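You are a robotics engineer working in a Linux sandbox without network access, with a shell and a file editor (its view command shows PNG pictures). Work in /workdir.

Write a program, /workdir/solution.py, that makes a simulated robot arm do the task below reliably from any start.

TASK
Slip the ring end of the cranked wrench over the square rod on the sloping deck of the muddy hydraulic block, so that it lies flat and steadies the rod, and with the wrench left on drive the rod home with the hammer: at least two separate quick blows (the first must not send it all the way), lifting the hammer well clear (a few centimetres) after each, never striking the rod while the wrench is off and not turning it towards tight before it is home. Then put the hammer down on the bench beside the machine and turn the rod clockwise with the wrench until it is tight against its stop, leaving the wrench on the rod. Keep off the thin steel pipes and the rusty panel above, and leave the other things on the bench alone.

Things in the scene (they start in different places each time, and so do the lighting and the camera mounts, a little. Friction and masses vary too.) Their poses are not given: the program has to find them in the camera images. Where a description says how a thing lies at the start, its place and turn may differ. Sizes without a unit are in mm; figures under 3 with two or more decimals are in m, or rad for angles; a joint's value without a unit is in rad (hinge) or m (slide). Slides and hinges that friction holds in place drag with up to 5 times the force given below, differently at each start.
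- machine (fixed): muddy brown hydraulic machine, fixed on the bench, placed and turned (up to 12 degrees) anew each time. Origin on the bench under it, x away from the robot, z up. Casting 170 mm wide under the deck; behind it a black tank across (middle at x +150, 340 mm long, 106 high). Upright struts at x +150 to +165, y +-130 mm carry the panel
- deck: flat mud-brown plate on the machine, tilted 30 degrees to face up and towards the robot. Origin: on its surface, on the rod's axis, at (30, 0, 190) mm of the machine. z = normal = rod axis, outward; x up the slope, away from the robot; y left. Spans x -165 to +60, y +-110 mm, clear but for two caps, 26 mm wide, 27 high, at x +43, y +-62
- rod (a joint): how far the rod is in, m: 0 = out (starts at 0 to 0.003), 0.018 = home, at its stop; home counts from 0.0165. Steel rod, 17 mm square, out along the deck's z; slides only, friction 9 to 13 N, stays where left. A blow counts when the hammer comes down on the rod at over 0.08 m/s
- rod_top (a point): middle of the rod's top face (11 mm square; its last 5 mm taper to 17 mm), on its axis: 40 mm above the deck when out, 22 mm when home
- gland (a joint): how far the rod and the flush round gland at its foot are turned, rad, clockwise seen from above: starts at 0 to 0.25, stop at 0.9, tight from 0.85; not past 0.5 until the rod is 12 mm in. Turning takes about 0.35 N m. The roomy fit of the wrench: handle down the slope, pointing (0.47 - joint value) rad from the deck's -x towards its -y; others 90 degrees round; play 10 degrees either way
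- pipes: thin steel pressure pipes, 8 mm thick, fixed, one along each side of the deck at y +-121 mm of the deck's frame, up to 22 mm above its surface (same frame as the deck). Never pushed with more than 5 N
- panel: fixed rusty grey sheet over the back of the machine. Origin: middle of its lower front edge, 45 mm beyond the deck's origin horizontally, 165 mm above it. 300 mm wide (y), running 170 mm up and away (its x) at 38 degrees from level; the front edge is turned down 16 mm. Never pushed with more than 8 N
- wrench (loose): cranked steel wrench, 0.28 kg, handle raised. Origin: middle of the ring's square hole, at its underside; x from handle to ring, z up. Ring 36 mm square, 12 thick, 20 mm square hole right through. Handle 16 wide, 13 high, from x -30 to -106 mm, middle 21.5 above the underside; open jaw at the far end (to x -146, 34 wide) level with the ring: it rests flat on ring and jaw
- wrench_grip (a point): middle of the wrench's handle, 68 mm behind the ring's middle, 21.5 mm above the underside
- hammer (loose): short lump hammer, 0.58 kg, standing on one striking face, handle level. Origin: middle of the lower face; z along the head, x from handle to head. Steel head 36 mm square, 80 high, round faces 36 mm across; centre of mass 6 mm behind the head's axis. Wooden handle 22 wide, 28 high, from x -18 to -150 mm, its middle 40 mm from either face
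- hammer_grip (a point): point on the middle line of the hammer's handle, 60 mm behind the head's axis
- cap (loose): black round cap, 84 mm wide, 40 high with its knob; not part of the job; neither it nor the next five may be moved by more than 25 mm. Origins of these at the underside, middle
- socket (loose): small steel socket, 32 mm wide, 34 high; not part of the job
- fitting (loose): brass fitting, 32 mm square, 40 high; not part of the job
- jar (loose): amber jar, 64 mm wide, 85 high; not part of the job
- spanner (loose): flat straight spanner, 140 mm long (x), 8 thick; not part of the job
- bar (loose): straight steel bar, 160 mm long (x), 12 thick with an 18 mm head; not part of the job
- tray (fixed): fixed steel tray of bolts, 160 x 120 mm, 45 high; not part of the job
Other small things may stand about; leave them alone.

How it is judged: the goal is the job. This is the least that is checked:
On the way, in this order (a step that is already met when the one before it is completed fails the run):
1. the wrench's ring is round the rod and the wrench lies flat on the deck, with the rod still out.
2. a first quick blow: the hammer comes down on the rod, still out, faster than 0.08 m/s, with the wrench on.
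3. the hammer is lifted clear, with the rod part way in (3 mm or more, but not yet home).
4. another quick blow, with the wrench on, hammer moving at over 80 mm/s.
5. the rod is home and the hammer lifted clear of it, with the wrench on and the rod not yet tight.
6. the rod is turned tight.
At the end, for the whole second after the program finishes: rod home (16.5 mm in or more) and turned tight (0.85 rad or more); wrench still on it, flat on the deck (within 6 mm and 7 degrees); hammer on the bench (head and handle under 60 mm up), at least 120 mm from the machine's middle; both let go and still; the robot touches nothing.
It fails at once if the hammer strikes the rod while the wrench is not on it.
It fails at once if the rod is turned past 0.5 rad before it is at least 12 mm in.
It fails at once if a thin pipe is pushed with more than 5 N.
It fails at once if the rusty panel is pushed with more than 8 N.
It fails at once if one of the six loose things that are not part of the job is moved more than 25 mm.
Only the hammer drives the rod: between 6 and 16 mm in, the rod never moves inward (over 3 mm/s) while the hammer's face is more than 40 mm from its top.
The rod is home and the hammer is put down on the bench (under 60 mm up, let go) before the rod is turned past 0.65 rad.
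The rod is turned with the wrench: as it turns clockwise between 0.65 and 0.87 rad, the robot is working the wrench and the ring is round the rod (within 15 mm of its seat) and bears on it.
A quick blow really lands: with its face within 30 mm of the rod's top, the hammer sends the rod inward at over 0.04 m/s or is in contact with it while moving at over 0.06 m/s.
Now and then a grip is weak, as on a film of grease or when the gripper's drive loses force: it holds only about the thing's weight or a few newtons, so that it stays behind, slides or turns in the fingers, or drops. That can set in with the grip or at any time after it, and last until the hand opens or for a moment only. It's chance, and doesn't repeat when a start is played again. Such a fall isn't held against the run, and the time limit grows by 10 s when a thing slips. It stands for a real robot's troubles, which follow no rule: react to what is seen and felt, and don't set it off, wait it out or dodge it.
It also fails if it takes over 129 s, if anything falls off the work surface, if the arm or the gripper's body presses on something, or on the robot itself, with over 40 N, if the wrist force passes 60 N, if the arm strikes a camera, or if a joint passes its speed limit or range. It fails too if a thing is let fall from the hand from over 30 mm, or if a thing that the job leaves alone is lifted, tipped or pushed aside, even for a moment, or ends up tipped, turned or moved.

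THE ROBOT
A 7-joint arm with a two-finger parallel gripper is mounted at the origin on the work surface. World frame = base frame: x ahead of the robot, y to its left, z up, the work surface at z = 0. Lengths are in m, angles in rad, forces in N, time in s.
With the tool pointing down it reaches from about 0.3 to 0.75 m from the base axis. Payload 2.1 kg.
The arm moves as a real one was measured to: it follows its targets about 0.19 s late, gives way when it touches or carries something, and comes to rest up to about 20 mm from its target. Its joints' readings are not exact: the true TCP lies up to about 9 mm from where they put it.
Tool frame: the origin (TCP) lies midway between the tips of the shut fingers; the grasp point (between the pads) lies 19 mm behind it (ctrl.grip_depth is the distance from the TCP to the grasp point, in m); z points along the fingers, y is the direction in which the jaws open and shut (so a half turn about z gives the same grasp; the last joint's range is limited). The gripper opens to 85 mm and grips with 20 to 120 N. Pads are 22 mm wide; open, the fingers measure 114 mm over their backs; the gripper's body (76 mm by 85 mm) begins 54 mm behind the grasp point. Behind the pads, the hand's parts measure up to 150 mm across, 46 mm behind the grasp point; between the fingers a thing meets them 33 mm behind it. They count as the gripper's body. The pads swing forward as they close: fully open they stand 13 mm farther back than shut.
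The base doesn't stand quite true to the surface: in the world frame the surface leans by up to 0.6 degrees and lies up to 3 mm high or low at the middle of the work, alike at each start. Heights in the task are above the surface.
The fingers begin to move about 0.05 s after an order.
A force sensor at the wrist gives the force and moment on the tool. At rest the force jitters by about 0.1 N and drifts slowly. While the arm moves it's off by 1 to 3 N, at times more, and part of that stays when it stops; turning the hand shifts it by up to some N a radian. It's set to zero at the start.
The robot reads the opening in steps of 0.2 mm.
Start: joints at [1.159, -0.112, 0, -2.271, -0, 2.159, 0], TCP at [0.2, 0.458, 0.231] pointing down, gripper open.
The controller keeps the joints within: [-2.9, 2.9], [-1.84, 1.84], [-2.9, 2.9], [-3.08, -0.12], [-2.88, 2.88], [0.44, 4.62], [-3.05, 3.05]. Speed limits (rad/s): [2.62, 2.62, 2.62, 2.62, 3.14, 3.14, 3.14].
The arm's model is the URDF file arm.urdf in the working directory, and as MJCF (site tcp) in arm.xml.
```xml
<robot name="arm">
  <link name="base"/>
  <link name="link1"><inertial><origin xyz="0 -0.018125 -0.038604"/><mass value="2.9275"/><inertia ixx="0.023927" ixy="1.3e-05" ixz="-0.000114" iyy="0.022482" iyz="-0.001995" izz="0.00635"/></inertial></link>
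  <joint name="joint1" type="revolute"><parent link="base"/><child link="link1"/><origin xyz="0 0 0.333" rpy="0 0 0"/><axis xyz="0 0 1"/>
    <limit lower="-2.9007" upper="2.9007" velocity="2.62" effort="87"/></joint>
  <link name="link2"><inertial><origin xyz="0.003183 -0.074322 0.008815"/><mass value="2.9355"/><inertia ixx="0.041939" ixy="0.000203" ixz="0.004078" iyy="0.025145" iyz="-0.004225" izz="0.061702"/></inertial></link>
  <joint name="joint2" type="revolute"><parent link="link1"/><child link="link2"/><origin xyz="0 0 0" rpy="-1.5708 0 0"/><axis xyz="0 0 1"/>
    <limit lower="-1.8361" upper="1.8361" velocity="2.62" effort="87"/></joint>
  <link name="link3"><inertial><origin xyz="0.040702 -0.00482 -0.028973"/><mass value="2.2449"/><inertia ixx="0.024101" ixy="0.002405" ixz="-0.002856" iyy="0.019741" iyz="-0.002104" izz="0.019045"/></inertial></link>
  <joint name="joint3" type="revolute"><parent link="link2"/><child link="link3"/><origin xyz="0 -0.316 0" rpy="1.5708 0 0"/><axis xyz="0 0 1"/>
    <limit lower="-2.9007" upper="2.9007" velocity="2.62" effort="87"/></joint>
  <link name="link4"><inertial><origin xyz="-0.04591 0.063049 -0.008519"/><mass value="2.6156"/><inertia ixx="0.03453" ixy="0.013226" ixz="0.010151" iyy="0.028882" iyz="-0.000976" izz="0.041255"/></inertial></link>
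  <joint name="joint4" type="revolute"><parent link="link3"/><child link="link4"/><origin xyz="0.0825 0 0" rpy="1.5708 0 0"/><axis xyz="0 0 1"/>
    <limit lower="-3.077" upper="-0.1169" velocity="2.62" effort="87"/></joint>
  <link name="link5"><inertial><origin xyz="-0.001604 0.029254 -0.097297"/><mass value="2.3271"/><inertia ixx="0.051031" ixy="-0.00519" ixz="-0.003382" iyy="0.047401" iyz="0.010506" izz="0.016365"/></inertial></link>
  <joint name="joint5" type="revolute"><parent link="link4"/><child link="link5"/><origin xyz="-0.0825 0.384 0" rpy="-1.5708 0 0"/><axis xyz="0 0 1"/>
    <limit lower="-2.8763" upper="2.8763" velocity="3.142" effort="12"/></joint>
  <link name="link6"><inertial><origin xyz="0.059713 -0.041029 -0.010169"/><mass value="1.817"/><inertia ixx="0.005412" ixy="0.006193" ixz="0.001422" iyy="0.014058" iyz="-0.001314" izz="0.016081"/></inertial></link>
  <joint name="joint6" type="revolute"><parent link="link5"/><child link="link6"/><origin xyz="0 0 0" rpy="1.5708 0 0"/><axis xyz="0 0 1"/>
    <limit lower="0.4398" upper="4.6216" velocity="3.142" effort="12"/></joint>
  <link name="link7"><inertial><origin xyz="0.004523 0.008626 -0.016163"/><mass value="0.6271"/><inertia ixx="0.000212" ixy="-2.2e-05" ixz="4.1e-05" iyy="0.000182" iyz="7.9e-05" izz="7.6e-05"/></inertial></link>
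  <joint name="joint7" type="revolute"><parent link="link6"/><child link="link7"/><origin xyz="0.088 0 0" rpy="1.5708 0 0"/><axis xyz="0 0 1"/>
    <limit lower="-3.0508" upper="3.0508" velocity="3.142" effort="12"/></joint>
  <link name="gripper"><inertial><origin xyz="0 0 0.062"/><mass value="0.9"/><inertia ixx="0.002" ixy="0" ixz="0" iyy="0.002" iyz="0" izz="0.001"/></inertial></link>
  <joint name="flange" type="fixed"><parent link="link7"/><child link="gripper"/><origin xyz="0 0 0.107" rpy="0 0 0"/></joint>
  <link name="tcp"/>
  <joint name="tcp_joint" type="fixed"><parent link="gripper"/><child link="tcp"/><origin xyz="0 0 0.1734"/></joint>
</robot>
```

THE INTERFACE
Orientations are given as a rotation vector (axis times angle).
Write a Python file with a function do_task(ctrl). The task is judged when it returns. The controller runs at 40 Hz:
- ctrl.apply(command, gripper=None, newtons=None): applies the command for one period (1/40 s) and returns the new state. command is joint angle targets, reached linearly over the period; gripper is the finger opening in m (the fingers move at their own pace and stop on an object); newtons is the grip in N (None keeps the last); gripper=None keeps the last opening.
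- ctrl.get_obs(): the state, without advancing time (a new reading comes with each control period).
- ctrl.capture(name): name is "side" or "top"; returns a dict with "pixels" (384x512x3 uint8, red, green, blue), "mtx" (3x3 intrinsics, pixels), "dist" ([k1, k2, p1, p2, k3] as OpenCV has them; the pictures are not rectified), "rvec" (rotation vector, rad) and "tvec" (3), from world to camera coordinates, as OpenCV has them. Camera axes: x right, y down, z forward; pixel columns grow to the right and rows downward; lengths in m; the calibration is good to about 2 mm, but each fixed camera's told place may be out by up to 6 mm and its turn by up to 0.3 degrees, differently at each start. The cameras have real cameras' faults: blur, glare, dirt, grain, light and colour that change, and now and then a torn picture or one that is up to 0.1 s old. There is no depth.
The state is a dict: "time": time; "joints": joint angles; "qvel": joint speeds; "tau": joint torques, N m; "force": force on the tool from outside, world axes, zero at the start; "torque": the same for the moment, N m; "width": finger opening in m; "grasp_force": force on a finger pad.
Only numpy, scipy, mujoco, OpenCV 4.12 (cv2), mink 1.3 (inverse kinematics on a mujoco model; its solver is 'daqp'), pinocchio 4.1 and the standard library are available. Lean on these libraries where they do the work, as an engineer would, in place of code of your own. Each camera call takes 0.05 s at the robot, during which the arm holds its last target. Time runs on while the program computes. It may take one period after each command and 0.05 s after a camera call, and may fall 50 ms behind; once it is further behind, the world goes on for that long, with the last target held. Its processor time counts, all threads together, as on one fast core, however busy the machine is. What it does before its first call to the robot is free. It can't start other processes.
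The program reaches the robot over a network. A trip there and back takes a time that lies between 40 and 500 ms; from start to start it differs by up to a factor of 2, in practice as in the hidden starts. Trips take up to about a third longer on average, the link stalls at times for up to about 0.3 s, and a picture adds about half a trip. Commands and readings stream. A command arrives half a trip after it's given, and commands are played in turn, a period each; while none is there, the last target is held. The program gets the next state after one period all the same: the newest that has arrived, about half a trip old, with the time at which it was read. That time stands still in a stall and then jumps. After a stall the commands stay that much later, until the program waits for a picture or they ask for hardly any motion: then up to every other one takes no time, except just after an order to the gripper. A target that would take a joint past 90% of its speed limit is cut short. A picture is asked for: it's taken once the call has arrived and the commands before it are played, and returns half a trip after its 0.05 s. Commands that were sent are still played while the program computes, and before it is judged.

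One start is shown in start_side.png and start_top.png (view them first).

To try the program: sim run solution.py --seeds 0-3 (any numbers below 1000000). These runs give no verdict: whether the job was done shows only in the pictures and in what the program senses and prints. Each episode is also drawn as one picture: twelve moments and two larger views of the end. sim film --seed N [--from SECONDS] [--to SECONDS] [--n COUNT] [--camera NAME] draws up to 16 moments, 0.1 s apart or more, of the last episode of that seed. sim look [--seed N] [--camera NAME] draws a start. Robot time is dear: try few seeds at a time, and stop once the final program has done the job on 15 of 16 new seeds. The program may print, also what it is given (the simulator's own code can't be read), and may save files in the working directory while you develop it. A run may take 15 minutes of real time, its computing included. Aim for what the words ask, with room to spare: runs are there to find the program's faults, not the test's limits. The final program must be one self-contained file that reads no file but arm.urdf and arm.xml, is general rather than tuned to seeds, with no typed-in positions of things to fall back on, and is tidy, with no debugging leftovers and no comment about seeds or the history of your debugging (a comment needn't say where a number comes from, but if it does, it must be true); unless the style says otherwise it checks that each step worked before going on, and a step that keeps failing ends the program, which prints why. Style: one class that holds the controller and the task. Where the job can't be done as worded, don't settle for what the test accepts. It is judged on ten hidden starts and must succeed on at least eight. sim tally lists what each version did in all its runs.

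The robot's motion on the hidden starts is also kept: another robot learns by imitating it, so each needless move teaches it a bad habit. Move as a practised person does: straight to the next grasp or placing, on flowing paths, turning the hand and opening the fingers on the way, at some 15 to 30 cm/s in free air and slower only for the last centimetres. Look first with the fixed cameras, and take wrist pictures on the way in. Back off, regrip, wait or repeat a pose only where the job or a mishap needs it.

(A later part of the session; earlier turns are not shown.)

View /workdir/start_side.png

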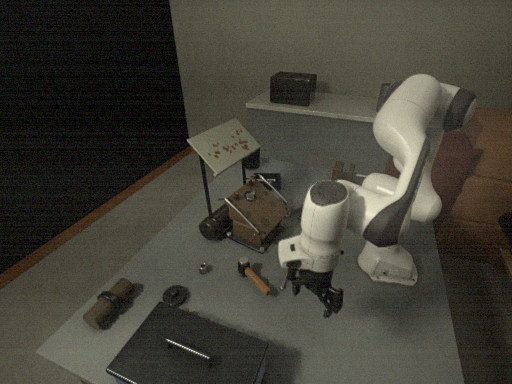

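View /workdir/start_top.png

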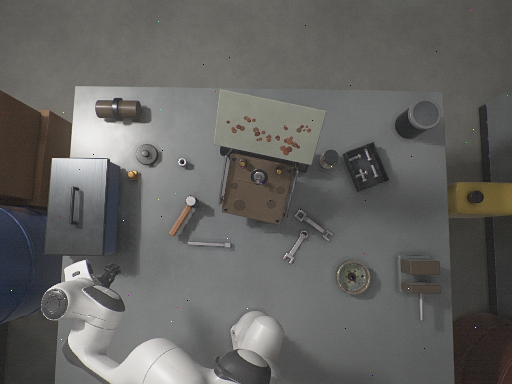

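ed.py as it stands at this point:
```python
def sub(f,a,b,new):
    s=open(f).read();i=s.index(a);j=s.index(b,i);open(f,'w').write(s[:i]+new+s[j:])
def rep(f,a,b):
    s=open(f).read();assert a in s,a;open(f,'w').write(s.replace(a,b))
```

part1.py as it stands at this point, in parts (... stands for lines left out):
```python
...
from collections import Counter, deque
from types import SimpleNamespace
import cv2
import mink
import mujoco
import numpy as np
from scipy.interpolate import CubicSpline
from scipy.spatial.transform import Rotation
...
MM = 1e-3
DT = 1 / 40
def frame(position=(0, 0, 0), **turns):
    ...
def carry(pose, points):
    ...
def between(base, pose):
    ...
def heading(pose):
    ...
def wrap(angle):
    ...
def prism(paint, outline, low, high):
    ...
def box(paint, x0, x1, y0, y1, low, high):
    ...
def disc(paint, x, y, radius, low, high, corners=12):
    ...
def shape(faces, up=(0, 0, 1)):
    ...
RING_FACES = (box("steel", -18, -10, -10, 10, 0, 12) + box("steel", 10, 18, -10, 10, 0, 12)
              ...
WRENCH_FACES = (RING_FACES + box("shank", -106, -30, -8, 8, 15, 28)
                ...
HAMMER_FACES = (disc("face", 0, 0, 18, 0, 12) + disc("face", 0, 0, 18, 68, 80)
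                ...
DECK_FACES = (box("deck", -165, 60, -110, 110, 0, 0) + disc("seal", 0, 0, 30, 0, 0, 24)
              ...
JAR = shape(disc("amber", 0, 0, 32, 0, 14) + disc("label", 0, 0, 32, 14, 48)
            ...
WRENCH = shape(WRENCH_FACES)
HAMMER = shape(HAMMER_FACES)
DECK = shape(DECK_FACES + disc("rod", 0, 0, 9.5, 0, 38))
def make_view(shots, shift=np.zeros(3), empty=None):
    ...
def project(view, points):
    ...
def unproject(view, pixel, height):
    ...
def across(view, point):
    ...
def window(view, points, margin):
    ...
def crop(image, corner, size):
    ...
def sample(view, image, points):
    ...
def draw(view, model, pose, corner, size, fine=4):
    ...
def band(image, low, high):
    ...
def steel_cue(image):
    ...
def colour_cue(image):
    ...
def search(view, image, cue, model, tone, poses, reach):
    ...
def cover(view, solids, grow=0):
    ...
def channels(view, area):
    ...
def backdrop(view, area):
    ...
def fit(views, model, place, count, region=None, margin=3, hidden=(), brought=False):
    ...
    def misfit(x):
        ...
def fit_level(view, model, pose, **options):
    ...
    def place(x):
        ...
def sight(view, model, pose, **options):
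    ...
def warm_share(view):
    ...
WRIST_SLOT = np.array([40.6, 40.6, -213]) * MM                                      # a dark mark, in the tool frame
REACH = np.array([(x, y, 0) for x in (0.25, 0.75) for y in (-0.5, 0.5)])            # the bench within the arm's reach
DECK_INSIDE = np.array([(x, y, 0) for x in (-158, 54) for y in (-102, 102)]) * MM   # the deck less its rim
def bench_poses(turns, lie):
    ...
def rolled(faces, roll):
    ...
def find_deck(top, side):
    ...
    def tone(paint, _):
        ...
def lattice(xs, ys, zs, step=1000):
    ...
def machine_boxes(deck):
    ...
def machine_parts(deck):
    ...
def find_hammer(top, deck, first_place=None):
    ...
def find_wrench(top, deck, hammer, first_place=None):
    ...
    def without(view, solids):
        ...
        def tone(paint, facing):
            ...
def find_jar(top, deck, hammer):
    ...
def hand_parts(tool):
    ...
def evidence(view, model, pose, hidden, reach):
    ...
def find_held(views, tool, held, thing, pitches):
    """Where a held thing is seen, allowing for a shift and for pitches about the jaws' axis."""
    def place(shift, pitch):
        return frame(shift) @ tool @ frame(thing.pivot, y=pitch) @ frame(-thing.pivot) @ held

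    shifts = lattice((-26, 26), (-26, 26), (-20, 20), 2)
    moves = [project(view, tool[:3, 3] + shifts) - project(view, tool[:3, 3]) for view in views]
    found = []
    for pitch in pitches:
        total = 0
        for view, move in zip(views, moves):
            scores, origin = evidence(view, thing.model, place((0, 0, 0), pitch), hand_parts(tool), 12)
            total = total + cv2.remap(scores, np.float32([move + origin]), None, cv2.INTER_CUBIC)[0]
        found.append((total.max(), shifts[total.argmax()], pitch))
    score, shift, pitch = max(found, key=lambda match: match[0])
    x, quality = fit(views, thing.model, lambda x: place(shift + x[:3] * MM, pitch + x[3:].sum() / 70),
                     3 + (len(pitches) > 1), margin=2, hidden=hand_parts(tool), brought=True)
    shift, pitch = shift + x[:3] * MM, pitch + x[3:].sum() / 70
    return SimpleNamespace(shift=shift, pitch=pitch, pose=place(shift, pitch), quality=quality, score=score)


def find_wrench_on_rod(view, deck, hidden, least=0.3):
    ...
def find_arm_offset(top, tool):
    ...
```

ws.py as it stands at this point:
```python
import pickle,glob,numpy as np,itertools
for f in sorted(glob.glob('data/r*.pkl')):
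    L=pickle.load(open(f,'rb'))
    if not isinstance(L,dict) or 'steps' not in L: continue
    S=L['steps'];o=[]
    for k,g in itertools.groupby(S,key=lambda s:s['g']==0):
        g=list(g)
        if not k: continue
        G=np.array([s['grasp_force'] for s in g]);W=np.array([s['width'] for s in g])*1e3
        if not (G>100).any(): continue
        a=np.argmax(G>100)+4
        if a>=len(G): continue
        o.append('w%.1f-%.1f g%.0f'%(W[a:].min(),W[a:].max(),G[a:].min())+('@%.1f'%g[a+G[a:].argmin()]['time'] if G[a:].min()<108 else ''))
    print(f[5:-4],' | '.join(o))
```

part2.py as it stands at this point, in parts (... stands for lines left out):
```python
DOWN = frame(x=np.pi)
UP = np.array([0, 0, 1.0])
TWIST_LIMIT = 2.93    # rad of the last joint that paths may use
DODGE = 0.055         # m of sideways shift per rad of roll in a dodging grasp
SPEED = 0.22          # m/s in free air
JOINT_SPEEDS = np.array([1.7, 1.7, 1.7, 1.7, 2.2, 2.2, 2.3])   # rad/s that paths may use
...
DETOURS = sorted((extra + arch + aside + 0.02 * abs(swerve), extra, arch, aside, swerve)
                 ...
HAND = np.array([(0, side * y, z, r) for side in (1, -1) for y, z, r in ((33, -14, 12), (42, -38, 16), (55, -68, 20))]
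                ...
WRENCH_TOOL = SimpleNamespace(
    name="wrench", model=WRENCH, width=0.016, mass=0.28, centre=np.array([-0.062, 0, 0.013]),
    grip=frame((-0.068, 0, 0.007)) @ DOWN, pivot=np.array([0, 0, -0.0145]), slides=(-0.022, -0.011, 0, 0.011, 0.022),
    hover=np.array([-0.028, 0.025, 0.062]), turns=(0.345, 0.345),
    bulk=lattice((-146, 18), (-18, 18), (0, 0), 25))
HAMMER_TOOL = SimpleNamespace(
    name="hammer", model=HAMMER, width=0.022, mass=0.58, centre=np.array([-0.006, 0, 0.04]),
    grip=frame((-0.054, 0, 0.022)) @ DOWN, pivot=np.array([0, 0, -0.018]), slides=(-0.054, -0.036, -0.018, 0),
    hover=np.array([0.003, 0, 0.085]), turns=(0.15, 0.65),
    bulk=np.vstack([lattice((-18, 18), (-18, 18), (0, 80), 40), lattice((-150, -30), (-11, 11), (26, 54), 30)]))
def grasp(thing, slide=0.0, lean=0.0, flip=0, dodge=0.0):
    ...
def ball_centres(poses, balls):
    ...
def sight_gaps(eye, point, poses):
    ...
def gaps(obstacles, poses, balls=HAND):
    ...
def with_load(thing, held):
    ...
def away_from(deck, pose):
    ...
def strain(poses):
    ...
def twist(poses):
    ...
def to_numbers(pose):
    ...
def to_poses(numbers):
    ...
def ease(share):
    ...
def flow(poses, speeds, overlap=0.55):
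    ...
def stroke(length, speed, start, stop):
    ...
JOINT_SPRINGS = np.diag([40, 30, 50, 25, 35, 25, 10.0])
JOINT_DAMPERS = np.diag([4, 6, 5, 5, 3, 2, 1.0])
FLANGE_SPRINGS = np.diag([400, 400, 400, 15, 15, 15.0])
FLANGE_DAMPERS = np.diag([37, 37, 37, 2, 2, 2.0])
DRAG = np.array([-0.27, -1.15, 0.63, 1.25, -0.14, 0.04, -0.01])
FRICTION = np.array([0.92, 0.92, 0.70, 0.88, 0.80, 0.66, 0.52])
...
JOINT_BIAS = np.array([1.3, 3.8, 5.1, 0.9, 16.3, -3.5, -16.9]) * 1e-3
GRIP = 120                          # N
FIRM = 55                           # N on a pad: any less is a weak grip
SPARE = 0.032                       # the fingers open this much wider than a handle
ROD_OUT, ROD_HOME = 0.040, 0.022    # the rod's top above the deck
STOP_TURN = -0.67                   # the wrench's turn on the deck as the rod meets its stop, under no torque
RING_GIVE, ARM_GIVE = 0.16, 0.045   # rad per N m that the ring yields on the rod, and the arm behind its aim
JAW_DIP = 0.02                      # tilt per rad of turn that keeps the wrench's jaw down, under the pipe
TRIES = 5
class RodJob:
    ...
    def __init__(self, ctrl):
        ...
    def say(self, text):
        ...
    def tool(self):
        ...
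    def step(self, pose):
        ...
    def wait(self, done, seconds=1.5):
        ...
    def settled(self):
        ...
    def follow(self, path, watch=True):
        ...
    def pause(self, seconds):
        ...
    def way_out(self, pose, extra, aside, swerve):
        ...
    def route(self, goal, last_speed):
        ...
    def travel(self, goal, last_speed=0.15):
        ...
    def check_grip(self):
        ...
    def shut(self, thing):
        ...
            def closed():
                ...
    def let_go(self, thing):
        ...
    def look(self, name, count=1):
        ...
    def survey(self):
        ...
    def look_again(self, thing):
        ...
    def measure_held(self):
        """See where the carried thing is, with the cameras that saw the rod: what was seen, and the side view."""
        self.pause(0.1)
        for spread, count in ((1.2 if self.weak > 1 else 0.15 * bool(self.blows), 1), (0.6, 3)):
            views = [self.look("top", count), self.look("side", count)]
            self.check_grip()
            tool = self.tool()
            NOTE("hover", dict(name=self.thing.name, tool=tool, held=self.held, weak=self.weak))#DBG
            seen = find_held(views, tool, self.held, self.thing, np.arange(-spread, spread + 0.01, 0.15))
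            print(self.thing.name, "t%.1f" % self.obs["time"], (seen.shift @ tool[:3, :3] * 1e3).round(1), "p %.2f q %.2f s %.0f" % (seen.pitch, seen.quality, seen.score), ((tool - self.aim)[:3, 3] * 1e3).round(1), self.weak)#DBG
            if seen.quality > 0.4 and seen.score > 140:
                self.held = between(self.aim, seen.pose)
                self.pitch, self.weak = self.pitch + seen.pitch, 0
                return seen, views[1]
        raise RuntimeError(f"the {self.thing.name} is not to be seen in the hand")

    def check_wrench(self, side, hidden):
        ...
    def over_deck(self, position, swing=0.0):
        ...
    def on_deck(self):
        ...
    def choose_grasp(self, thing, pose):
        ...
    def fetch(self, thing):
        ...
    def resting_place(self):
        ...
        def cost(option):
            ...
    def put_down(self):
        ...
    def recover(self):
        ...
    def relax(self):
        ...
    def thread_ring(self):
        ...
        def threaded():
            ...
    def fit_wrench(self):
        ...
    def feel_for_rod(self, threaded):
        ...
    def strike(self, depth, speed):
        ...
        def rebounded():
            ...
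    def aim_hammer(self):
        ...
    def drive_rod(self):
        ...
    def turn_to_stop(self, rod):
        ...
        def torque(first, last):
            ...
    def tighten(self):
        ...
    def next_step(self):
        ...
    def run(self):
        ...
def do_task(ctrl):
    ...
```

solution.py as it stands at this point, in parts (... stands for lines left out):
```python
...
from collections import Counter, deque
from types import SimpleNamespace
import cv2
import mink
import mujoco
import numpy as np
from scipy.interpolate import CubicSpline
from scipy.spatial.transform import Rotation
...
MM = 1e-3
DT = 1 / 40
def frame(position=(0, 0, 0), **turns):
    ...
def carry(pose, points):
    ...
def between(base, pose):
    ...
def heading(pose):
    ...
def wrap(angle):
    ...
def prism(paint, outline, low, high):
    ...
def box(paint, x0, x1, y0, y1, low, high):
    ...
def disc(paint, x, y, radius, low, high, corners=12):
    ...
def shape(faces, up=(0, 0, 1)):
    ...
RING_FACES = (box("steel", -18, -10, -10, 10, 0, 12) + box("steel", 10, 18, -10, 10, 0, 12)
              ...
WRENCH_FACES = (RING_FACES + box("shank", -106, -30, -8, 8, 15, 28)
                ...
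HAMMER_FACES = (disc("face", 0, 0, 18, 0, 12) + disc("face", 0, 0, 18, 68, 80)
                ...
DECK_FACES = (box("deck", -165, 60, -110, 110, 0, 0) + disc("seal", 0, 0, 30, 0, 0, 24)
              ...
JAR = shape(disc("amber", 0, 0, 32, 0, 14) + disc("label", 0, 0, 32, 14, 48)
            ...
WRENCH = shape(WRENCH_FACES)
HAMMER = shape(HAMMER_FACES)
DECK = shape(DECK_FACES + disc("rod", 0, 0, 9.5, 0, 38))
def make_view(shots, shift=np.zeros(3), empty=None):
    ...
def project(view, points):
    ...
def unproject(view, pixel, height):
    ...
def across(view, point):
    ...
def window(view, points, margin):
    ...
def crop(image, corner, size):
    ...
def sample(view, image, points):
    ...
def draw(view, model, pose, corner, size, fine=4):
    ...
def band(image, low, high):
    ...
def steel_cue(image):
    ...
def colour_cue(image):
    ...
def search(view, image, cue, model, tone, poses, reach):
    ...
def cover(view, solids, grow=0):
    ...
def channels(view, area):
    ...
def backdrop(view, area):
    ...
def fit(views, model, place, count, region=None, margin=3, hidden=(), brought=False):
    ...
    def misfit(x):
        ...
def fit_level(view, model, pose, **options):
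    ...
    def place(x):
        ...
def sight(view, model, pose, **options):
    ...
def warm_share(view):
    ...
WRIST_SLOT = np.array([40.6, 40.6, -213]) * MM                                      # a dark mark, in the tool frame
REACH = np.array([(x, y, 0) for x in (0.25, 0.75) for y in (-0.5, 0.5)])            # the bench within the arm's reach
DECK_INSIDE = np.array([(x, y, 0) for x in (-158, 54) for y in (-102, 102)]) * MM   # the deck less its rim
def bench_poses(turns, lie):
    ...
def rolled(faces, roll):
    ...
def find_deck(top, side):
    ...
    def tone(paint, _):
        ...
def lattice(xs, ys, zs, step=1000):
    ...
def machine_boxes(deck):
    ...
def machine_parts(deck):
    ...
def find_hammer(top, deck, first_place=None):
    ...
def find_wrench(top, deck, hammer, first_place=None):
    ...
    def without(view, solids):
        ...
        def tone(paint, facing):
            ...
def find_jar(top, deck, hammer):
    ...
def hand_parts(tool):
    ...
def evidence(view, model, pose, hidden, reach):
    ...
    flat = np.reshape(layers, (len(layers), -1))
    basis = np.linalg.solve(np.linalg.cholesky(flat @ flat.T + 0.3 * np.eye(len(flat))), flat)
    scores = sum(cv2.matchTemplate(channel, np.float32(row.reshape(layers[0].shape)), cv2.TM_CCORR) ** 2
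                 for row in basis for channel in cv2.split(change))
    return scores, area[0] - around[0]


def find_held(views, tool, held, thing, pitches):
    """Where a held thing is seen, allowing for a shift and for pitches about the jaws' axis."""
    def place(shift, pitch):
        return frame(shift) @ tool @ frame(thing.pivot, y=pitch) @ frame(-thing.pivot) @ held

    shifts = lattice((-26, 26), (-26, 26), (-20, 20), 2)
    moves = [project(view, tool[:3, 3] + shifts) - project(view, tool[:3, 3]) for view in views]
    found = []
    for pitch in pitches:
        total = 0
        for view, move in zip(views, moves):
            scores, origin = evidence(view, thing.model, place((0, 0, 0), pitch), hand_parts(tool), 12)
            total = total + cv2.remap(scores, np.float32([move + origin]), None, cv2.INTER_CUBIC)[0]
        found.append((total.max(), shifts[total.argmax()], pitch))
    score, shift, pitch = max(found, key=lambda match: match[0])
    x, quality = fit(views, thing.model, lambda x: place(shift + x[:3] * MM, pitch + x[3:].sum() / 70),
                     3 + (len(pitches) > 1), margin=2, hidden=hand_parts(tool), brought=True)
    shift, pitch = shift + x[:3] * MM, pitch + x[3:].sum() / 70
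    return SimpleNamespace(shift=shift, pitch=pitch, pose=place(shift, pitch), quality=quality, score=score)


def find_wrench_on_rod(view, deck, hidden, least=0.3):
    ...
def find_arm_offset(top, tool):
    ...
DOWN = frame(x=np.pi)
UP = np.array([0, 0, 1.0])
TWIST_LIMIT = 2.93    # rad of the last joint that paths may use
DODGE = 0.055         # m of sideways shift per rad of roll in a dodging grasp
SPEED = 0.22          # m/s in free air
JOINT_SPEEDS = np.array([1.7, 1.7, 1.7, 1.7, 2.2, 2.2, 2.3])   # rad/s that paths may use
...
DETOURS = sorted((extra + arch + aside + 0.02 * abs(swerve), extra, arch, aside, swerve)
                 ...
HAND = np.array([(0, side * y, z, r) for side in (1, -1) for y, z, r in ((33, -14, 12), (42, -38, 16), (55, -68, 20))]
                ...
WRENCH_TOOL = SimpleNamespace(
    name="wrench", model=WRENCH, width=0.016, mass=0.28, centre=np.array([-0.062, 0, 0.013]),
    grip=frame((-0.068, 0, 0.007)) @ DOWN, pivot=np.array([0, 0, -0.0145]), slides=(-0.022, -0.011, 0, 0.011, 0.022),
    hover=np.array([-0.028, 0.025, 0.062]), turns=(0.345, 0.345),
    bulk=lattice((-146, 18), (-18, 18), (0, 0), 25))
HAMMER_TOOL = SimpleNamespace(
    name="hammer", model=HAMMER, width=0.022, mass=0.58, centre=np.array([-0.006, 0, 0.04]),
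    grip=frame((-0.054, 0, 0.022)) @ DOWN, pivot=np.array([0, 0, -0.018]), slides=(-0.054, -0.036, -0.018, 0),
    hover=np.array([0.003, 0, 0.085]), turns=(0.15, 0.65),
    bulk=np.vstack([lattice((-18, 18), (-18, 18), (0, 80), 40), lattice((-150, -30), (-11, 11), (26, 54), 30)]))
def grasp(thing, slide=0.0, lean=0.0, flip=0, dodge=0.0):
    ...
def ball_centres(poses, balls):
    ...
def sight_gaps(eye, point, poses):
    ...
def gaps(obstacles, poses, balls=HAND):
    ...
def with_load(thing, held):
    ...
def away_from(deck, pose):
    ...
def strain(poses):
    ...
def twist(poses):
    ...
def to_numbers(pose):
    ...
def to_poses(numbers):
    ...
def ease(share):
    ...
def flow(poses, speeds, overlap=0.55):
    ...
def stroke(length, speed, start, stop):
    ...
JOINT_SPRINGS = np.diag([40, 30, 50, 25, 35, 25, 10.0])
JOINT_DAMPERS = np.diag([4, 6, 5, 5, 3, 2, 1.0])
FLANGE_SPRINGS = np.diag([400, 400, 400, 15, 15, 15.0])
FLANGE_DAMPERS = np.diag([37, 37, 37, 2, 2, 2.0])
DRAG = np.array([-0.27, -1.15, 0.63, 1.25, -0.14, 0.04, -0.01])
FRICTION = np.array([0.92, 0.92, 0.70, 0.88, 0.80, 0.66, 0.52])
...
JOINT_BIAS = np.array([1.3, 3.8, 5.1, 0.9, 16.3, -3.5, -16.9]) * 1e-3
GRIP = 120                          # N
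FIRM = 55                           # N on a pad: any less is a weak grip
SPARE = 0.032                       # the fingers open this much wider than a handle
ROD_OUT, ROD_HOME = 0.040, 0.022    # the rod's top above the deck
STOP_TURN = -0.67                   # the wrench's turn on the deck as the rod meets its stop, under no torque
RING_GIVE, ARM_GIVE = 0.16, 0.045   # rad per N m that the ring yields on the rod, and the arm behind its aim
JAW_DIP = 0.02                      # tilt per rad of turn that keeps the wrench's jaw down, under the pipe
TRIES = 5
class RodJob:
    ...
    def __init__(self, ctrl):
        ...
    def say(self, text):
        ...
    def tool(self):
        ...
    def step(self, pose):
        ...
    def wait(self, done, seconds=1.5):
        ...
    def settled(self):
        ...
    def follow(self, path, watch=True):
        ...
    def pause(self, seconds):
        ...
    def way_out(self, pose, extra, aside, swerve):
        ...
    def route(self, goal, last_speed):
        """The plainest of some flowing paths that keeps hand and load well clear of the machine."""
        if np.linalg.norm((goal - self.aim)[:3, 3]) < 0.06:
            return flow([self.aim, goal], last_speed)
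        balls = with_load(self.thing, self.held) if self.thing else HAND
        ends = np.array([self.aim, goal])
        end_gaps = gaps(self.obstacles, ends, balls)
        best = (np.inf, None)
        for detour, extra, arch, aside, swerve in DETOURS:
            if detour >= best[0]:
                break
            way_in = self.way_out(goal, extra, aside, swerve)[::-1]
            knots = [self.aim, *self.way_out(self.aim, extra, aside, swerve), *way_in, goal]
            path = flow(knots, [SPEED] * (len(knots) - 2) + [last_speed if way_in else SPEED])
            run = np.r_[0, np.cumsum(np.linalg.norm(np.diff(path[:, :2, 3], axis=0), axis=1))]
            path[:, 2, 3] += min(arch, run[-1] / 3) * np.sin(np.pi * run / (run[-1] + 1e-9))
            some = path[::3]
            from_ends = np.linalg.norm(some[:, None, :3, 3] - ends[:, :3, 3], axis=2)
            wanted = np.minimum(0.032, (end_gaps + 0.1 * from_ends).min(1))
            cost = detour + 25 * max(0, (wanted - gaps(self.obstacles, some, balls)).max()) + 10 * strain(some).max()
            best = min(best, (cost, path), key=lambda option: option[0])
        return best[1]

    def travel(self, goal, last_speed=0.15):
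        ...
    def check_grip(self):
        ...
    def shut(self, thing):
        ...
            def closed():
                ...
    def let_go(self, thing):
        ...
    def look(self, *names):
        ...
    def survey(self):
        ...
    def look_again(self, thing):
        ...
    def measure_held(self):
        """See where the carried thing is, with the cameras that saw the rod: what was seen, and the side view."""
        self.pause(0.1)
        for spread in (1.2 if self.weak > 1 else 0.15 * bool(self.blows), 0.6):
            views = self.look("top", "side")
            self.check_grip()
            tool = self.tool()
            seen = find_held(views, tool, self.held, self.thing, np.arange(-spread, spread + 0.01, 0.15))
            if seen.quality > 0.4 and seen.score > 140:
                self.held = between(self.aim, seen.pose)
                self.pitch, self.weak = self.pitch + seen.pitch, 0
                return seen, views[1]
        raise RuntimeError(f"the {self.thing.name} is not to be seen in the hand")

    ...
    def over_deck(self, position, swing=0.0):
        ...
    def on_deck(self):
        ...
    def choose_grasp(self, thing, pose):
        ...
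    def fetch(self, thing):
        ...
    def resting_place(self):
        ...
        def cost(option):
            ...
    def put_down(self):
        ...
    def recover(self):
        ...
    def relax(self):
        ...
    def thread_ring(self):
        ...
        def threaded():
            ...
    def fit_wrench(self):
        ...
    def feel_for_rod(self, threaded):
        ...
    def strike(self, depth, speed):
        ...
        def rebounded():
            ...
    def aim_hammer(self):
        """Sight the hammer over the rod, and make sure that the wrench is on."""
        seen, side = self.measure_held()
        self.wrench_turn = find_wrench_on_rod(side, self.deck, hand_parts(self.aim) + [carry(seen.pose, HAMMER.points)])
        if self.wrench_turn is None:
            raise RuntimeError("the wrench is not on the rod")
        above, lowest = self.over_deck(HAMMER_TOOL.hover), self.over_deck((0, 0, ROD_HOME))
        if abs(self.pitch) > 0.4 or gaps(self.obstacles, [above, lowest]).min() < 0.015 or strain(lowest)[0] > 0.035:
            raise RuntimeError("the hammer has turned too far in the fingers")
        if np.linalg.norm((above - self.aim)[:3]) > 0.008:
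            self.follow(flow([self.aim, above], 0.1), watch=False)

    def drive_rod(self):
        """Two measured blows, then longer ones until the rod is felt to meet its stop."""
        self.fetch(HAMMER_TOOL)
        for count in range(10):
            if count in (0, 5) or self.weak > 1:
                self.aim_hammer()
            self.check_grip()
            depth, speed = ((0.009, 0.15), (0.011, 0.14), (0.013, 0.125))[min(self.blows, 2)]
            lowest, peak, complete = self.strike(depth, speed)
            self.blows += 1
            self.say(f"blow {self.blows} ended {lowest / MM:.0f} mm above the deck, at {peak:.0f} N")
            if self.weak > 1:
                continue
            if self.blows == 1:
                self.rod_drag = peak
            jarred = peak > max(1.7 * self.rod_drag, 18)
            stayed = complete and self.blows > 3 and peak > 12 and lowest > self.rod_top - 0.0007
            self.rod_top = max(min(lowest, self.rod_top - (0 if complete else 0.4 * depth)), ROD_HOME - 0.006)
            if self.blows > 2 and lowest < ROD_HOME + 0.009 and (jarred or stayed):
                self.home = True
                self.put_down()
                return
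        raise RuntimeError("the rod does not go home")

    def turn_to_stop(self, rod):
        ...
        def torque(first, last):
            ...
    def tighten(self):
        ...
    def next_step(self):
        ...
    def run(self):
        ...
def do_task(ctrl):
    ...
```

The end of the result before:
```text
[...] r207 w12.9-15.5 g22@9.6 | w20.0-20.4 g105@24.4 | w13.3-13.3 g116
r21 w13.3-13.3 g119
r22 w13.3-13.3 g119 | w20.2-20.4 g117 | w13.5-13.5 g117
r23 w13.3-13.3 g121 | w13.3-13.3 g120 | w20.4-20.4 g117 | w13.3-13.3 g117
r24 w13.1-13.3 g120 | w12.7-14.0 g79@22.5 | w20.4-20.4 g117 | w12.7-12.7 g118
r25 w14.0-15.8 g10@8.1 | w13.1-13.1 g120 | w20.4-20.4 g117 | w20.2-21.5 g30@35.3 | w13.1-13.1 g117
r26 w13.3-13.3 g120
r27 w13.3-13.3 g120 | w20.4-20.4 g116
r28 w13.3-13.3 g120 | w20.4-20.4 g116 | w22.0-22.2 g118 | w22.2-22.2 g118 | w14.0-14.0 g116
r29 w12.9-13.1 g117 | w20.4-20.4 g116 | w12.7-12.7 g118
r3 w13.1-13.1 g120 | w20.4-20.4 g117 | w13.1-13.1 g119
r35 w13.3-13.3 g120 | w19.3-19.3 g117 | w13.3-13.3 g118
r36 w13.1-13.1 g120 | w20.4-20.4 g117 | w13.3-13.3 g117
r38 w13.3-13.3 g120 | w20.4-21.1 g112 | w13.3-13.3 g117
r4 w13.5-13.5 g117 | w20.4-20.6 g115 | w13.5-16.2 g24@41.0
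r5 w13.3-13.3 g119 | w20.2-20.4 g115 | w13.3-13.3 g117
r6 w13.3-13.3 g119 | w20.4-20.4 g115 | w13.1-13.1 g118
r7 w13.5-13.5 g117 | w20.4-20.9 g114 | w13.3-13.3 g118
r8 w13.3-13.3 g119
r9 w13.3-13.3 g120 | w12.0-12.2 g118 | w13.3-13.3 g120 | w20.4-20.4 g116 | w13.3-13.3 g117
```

```bash
cd /workdir && cat > hv3.py <<'P'
exec(open('part1.py').read().replace("    score, shift, pitch = max(found, key=lambda match: match[0])\n    x, q","    FO[:]=[f[0] for f in found]\n    score, shift, pitch = max(found, key=lambda match: match[0])\n    x, q")+open('part2.py').read())
import pickle,sys,glob,time
FO=[];R={'wrench':[],'hammer':[]}
for f in sorted(glob.glob('data/r*.pkl')):
    L=pickle.load(open(f,'rb'))
    if not isinstance(L,dict) or not L.get('shifts'): continue
    E={k:make_view([x[2] for x in L['shots'] if x[1]==0 and x[0]==k],L['shifts'][k]) for k in('top','side')};done=set()
    for k,i,n in L['notes']:
        if k!='hover' or n['name'] in done: continue
        done.add(n['name']);T=WRENCH_TOOL if n['name']=='wrench' else HAMMER_TOOL
        V=[make_view([[x[2] for x in L['shots'] if x[1]==i and x[0]==c][0]],L['shifts'][c],E[c]) for c in('top','side')]
        t=time.process_time();r0=find_held(V,n['tool'],n['held'],T,[0]);t1=time.process_time()
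        r=find_held(V,n['tool'],n['held'],T,np.arange(-3,4)*.15);t2=time.process_time()
        ratio=max(FO)/FO[3];R[n['name']].append((ratio,r.pitch,r.quality-r0.quality,t1-t,t2-t1))
        if ratio>1.0 or abs(r.pitch)>.07: print(f,n['name'],n.get('weak'),np.round(FO),'p%.2f q%.2f q0 %.2f'%(r.pitch,r.quality,r0.quality),(between(r0.pose,r.pose)[:3,3]*1e3).round(1))
for k in R: print(k,np.percentile(R[k],[0,10,50,90,100],axis=0).round(2).T)
P
python hv3.py
```

```text
data/r1.pkl wrench 0 [301. 385. 409. 401. 400. 347. 281.] p-0.03 q0.81 q0 0.79 [ 0.1  0.4 -1.4]
data/r100.pkl hammer 0 [198. 209. 313. 294. 213. 184. 154.] p-0.01 q0.61 q0 0.60 [-1.  -0.5 -1.1]
data/r103.pkl wrench 0 [177. 220. 238. 233. 220. 189. 124.] p-0.15 q0.52 q0 0.61 [-2.2  0.2 -0.3]
data/r106.pkl wrench 0 [263. 319. 319. 378. 393. 290. 243.] p0.06 q0.82 q0 0.82 [ 0.6 -0.   0.3]
data/r108.pkl wrench 0 [300. 322. 328. 341. 360. 288. 225.] p0.01 q0.90 q0 0.88 [-0.3 -0.1 -0.8]
data/r111.pkl wrench 0 [293. 335. 347. 352. 358. 303. 240.] p0.08 q0.88 q0 0.90 [0.8 0.2 0.3]
data/r18.pkl hammer 0 [203. 225. 284. 354. 358. 239. 231.] p0.07 q0.69 q0 0.65 [ 4.  -1.1  4.8]
data/r207.pkl hammer 0 [208. 222. 272. 208. 188. 158. 159.] p-0.15 q0.64 q0 0.56 [-6.6 -0.1  2.4]
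data/r21.pkl wrench 0 [47. 46. 43. 40. 38. 42. 44.] p-0.77 q0.22 q0 0.09 [-43.   17.9 -55.8]
data/r24.pkl wrench 0 [242. 259. 260. 255. 251. 227. 188.] p-0.13 q0.70 q0 0.70 [ -9.    2.6 -20.1]
data/r25.pkl wrench 0 [217. 244. 245. 238. 239. 207. 139.] p-0.01 q0.73 q0 0.73 [0.4 0.  0.5]
data/r27.pkl hammer 0 [ 79.  77.  88.  85.  93. 107.  75.] p0.23 q0.49 q0 0.66 [-19.5   3.9   5.7]
wrench [[ 1.    1.    1.    1.02  1.19]
 [-0.77 -0.03  0.01  0.02  0.08]
 [-0.09 -0.    0.    0.01  0.12]
 [ 0.21  0.23  0.32  0.44  0.49]
 [ 0.59  0.68  0.78  0.85  0.89]]
hammer [[ 1.    1.    1.    1.    1.31]
 [-0.15 -0.04  0.    0.03  0.23]
 [-0.17 -0.    0.    0.02  0.08]
 [ 0.23  0.26  0.36  0.5   0.54]
 [ 0.61  0.7   0.83  0.93  1.  ]]
```

```bash
cd /workdir && python - <<'P'
from ed import *
f='part1.py'
rep(f,'''def find_held(views, tool, held, thing, pitches):
    """Where a held thing is seen, allowing for a shift and for pitches about the jaws' axis."""
''','''def find_held(views, tool, held, thing, doubt):
    """Where a held thing is seen, allowing for a shift and for a pitch about the jaws' axis.

    Unless the grip is in doubt, only small pitches are tried, and they have to match clearly better than none.
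    """
''')
rep(f,"    for pitch in pitches:\n","    for pitch in 0.15 * (np.arange(-8, 9) if doubt else np.arange(-2, 3)):\n")
rep(f,"    score, shift, pitch = max(found, key=lambda match: match[0])\n","    score, shift, pitch = max(found, key=lambda match: match[0] * (1 if doubt or match[2] else 1.1))\n")
rep(f,"3 + (len(pitches) > 1),","4 if doubt or pitch else 3,")
f='part2.py'
rep(f,"for spread, count in ((1.2 if self.weak > 1 else 0.15 * bool(self.blows), 1), (0.6, 3)):","for doubt, count in ((self.weak > 1 or self.blows > 0, 1), (True, 3)):")
rep(f,"self.thing, np.arange(-spread, spread + 0.01, 0.15))","self.thing, doubt)")
rep(f,"if seen.quality > 0.4 and seen.score > 140:","if seen.quality > 0.4 and seen.score > 140 and (doubt or abs(seen.pitch) < 0.25):")
rep(f,'"""Sight the hammer over the rod, and make sure that the wrench is on."""','"""Sight the hammer over the rod and make sure that the wrench is on; True if it has turned in the fingers."""')
rep(f,'''            self.follow(flow([self.aim, above], 0.1), watch=False)
''','''            self.follow(flow([self.aim, above], 0.1), watch=False)
        return abs(seen.pitch) > 0.09
''')
rep(f,'''            if self.weak > 1:
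                continue
''','''            if self.weak > 1 or (complete and peak < 4.5 and self.aim_hammer()):
                continue    # the grip gave way, so this blow tells nothing about the rod
''')
rep(f,"wanted = np.minimum(0.032, (end_gaps","wanted = np.minimum(margin, (end_gaps")
rep(f,"        best = (np.inf, None)\n","        margin = 0.05 if self.thing and self.weak > 1 else 0.032    # a load that has slipped may hang lower\n        best = (np.inf, None)\n")
P
cat part1.py part2.py | grep -v '#DBG' > solution.py; awk 'length>120' solution.py; sim run solution.py --seeds 300-307 | grep -v -e printed: -e surveying | sed 's/peaks (forces.*limit)://'
```

```text
seed 300: ran (40.92 s, 1.18 s of it while the program computed)
   {'wrist_N': 27.78, 'joint_speed': 0.65}
     14.9 s  fitting the wrench: done
     24.3 s  blow 1 ended 33 mm above the deck, at 8 N
     25.7 s  blow 2 ended 25 mm above the deck, at 10 N
     27.1 s  blow 3 ended 22 mm above the deck, at 40 N
     30.5 s  driving the rod: done
     37.0 s  the stop is felt with the wrench at -0.86 rad
     39.5 s  tightening the rod: done
     39.5 s  the rod is home and tight
seed 301: ran (42.22 s, 1.44 s of it while the program computed)
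   {'wrist_N': 19.46, 'joint_speed': 0.66}
     15.7 s  fitting the wrench: done
     26.5 s  blow 1 ended 38 mm above the deck, at 10 N
     27.8 s  blow 2 ended 30 mm above the deck, at 9 N
     29.2 s  blow 3 ended 28 mm above the deck, at 31 N
     32.3 s  driving the rod: done
     38.3 s  the stop is felt with the wrench at -0.83 rad
     40.8 s  tightening the rod: done
     40.8 s  the rod is home and tight
seed 302: ran (40.97 s, 1.19 s of it while the program computed)
   {'wrist_N': 22.74, 'joint_speed': 0.62}
     14.0 s  fitting the wrench: done
     23.8 s  blow 1 ended 37 mm above the deck, at 11 N
     25.2 s  blow 2 ended 31 mm above the deck, at 9 N
     26.6 s  blow 3 ended 27 mm above the deck, at 23 N
     30.4 s  driving the rod: done
     36.7 s  the stop is felt with the wrench at -0.84 rad
     39.5 s  tightening the rod: done
     39.5 s  the rod is home and tight
seed 303: ran (48.04 s, 1.68 s of it while the program computed)
   {'wrist_N': 34.79, 'joint_speed': 0.51}
     20.5 s  fitting the wrench: done
     30.4 s  blow 1 ended 33 mm above the deck, at 11 N
     31.8 s  blow 2 ended 25 mm above the deck, at 39 N
     33.2 s  blow 3 ended 24 mm above the deck, at 47 N
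     37.1 s  driving the rod: done
     43.8 s  the stop is felt with the wrench at -0.83 rad
     46.6 s  tightening the rod: done
     46.6 s  the rod is home and tight
seed 304: ran (40.46 s, 1.23 s of it while the program computed)
   {'wrist_N': 25.3, 'joint_speed': 0.63}
     13.8 s  fitting the wrench: done
     23.7 s  blow 1 ended 33 mm above the deck, at 9 N
     25.1 s  blow 2 ended 25 mm above the deck, at 10 N
     26.5 s  blow 3 ended 21 mm above the deck, at 35 N
     30.1 s  driving the rod: done
     36.5 s  the stop is felt with the wrench at -0.79 rad
     39.0 s  tightening the rod: done
     39.0 s  the rod is home and tight
seed 305: ran (44.68 s, 1.26 s of it while the program computed)
   {'wrist_N': 23.94, 'joint_speed': 0.62}
      8.6 s  fitting the wrench: the grip on the wrench is weak
     19.7 s  fitting the wrench: done
     28.6 s  blow 1 ended 32 mm above the deck, at 9 N
     30.0 s  blow 2 ended 25 mm above the deck, at 6 N
     31.4 s  blow 3 ended 20 mm above the deck, at 37 N
     34.9 s  driving the rod: done
     40.6 s  the stop is felt with the wrench at -0.80 rad
     43.2 s  tightening the rod: done
     43.2 s  the rod is home and tight
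seed 306: ran (37.68 s, 1.25 s of it while the program computed)
   {'wrist_N': 20.55, 'joint_speed': 0.59}
     14.4 s  fitting the wrench: done
     22.4 s  blow 1 ended 34 mm above the deck, at 9 N
     23.7 s  blow 2 ended 27 mm above the deck, at 8 N
     25.1 s  blow 3 ended 22 mm above the deck, at 36 N
     28.4 s  driving the rod: done
     33.9 s  the stop is felt with the wrench at -0.84 rad
     36.2 s  tightening the rod: done
     36.2 s  the rod is home and tight
seed 307: ran (40.95 s, 1.42 s of it while the program computed)
   {'wrist_N': 24.29, 'joint_speed': 0.68}
     16.3 s  fitting the wrench: done
     25.0 s  blow 1 ended 32 mm above the deck, at 7 N
     26.4 s  blow 2 ended 23 mm above the deck, at 9 N
     27.8 s  blow 3 ended 20 mm above the deck, at 38 N
     31.1 s  driving the rod: done
     36.9 s  the stop is felt with the wrench at -0.86 rad
     39.5 s  tightening the rod: done
     39.5 s  the rod is home and tight
seed 300 drawn, picture: /workdir/pics/film_141_300.png
seed 301 drawn, picture: /workdir/pics/film_141_301.png
seed 302 drawn, picture: /workdir/pics/film_141_302.png
seed 303 drawn, picture: /workdir/pics/film_141_303.png
seed 304 drawn, picture: /workdir/pics/film_141_304.png
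seed 305 drawn, picture: /workdir/pics/film_141_305.png
seed 306 drawn, picture: /workdir/pics/film_141_306.png
seed 307 drawn, picture: /workdir/pics/film_141_307.png
8 run
```

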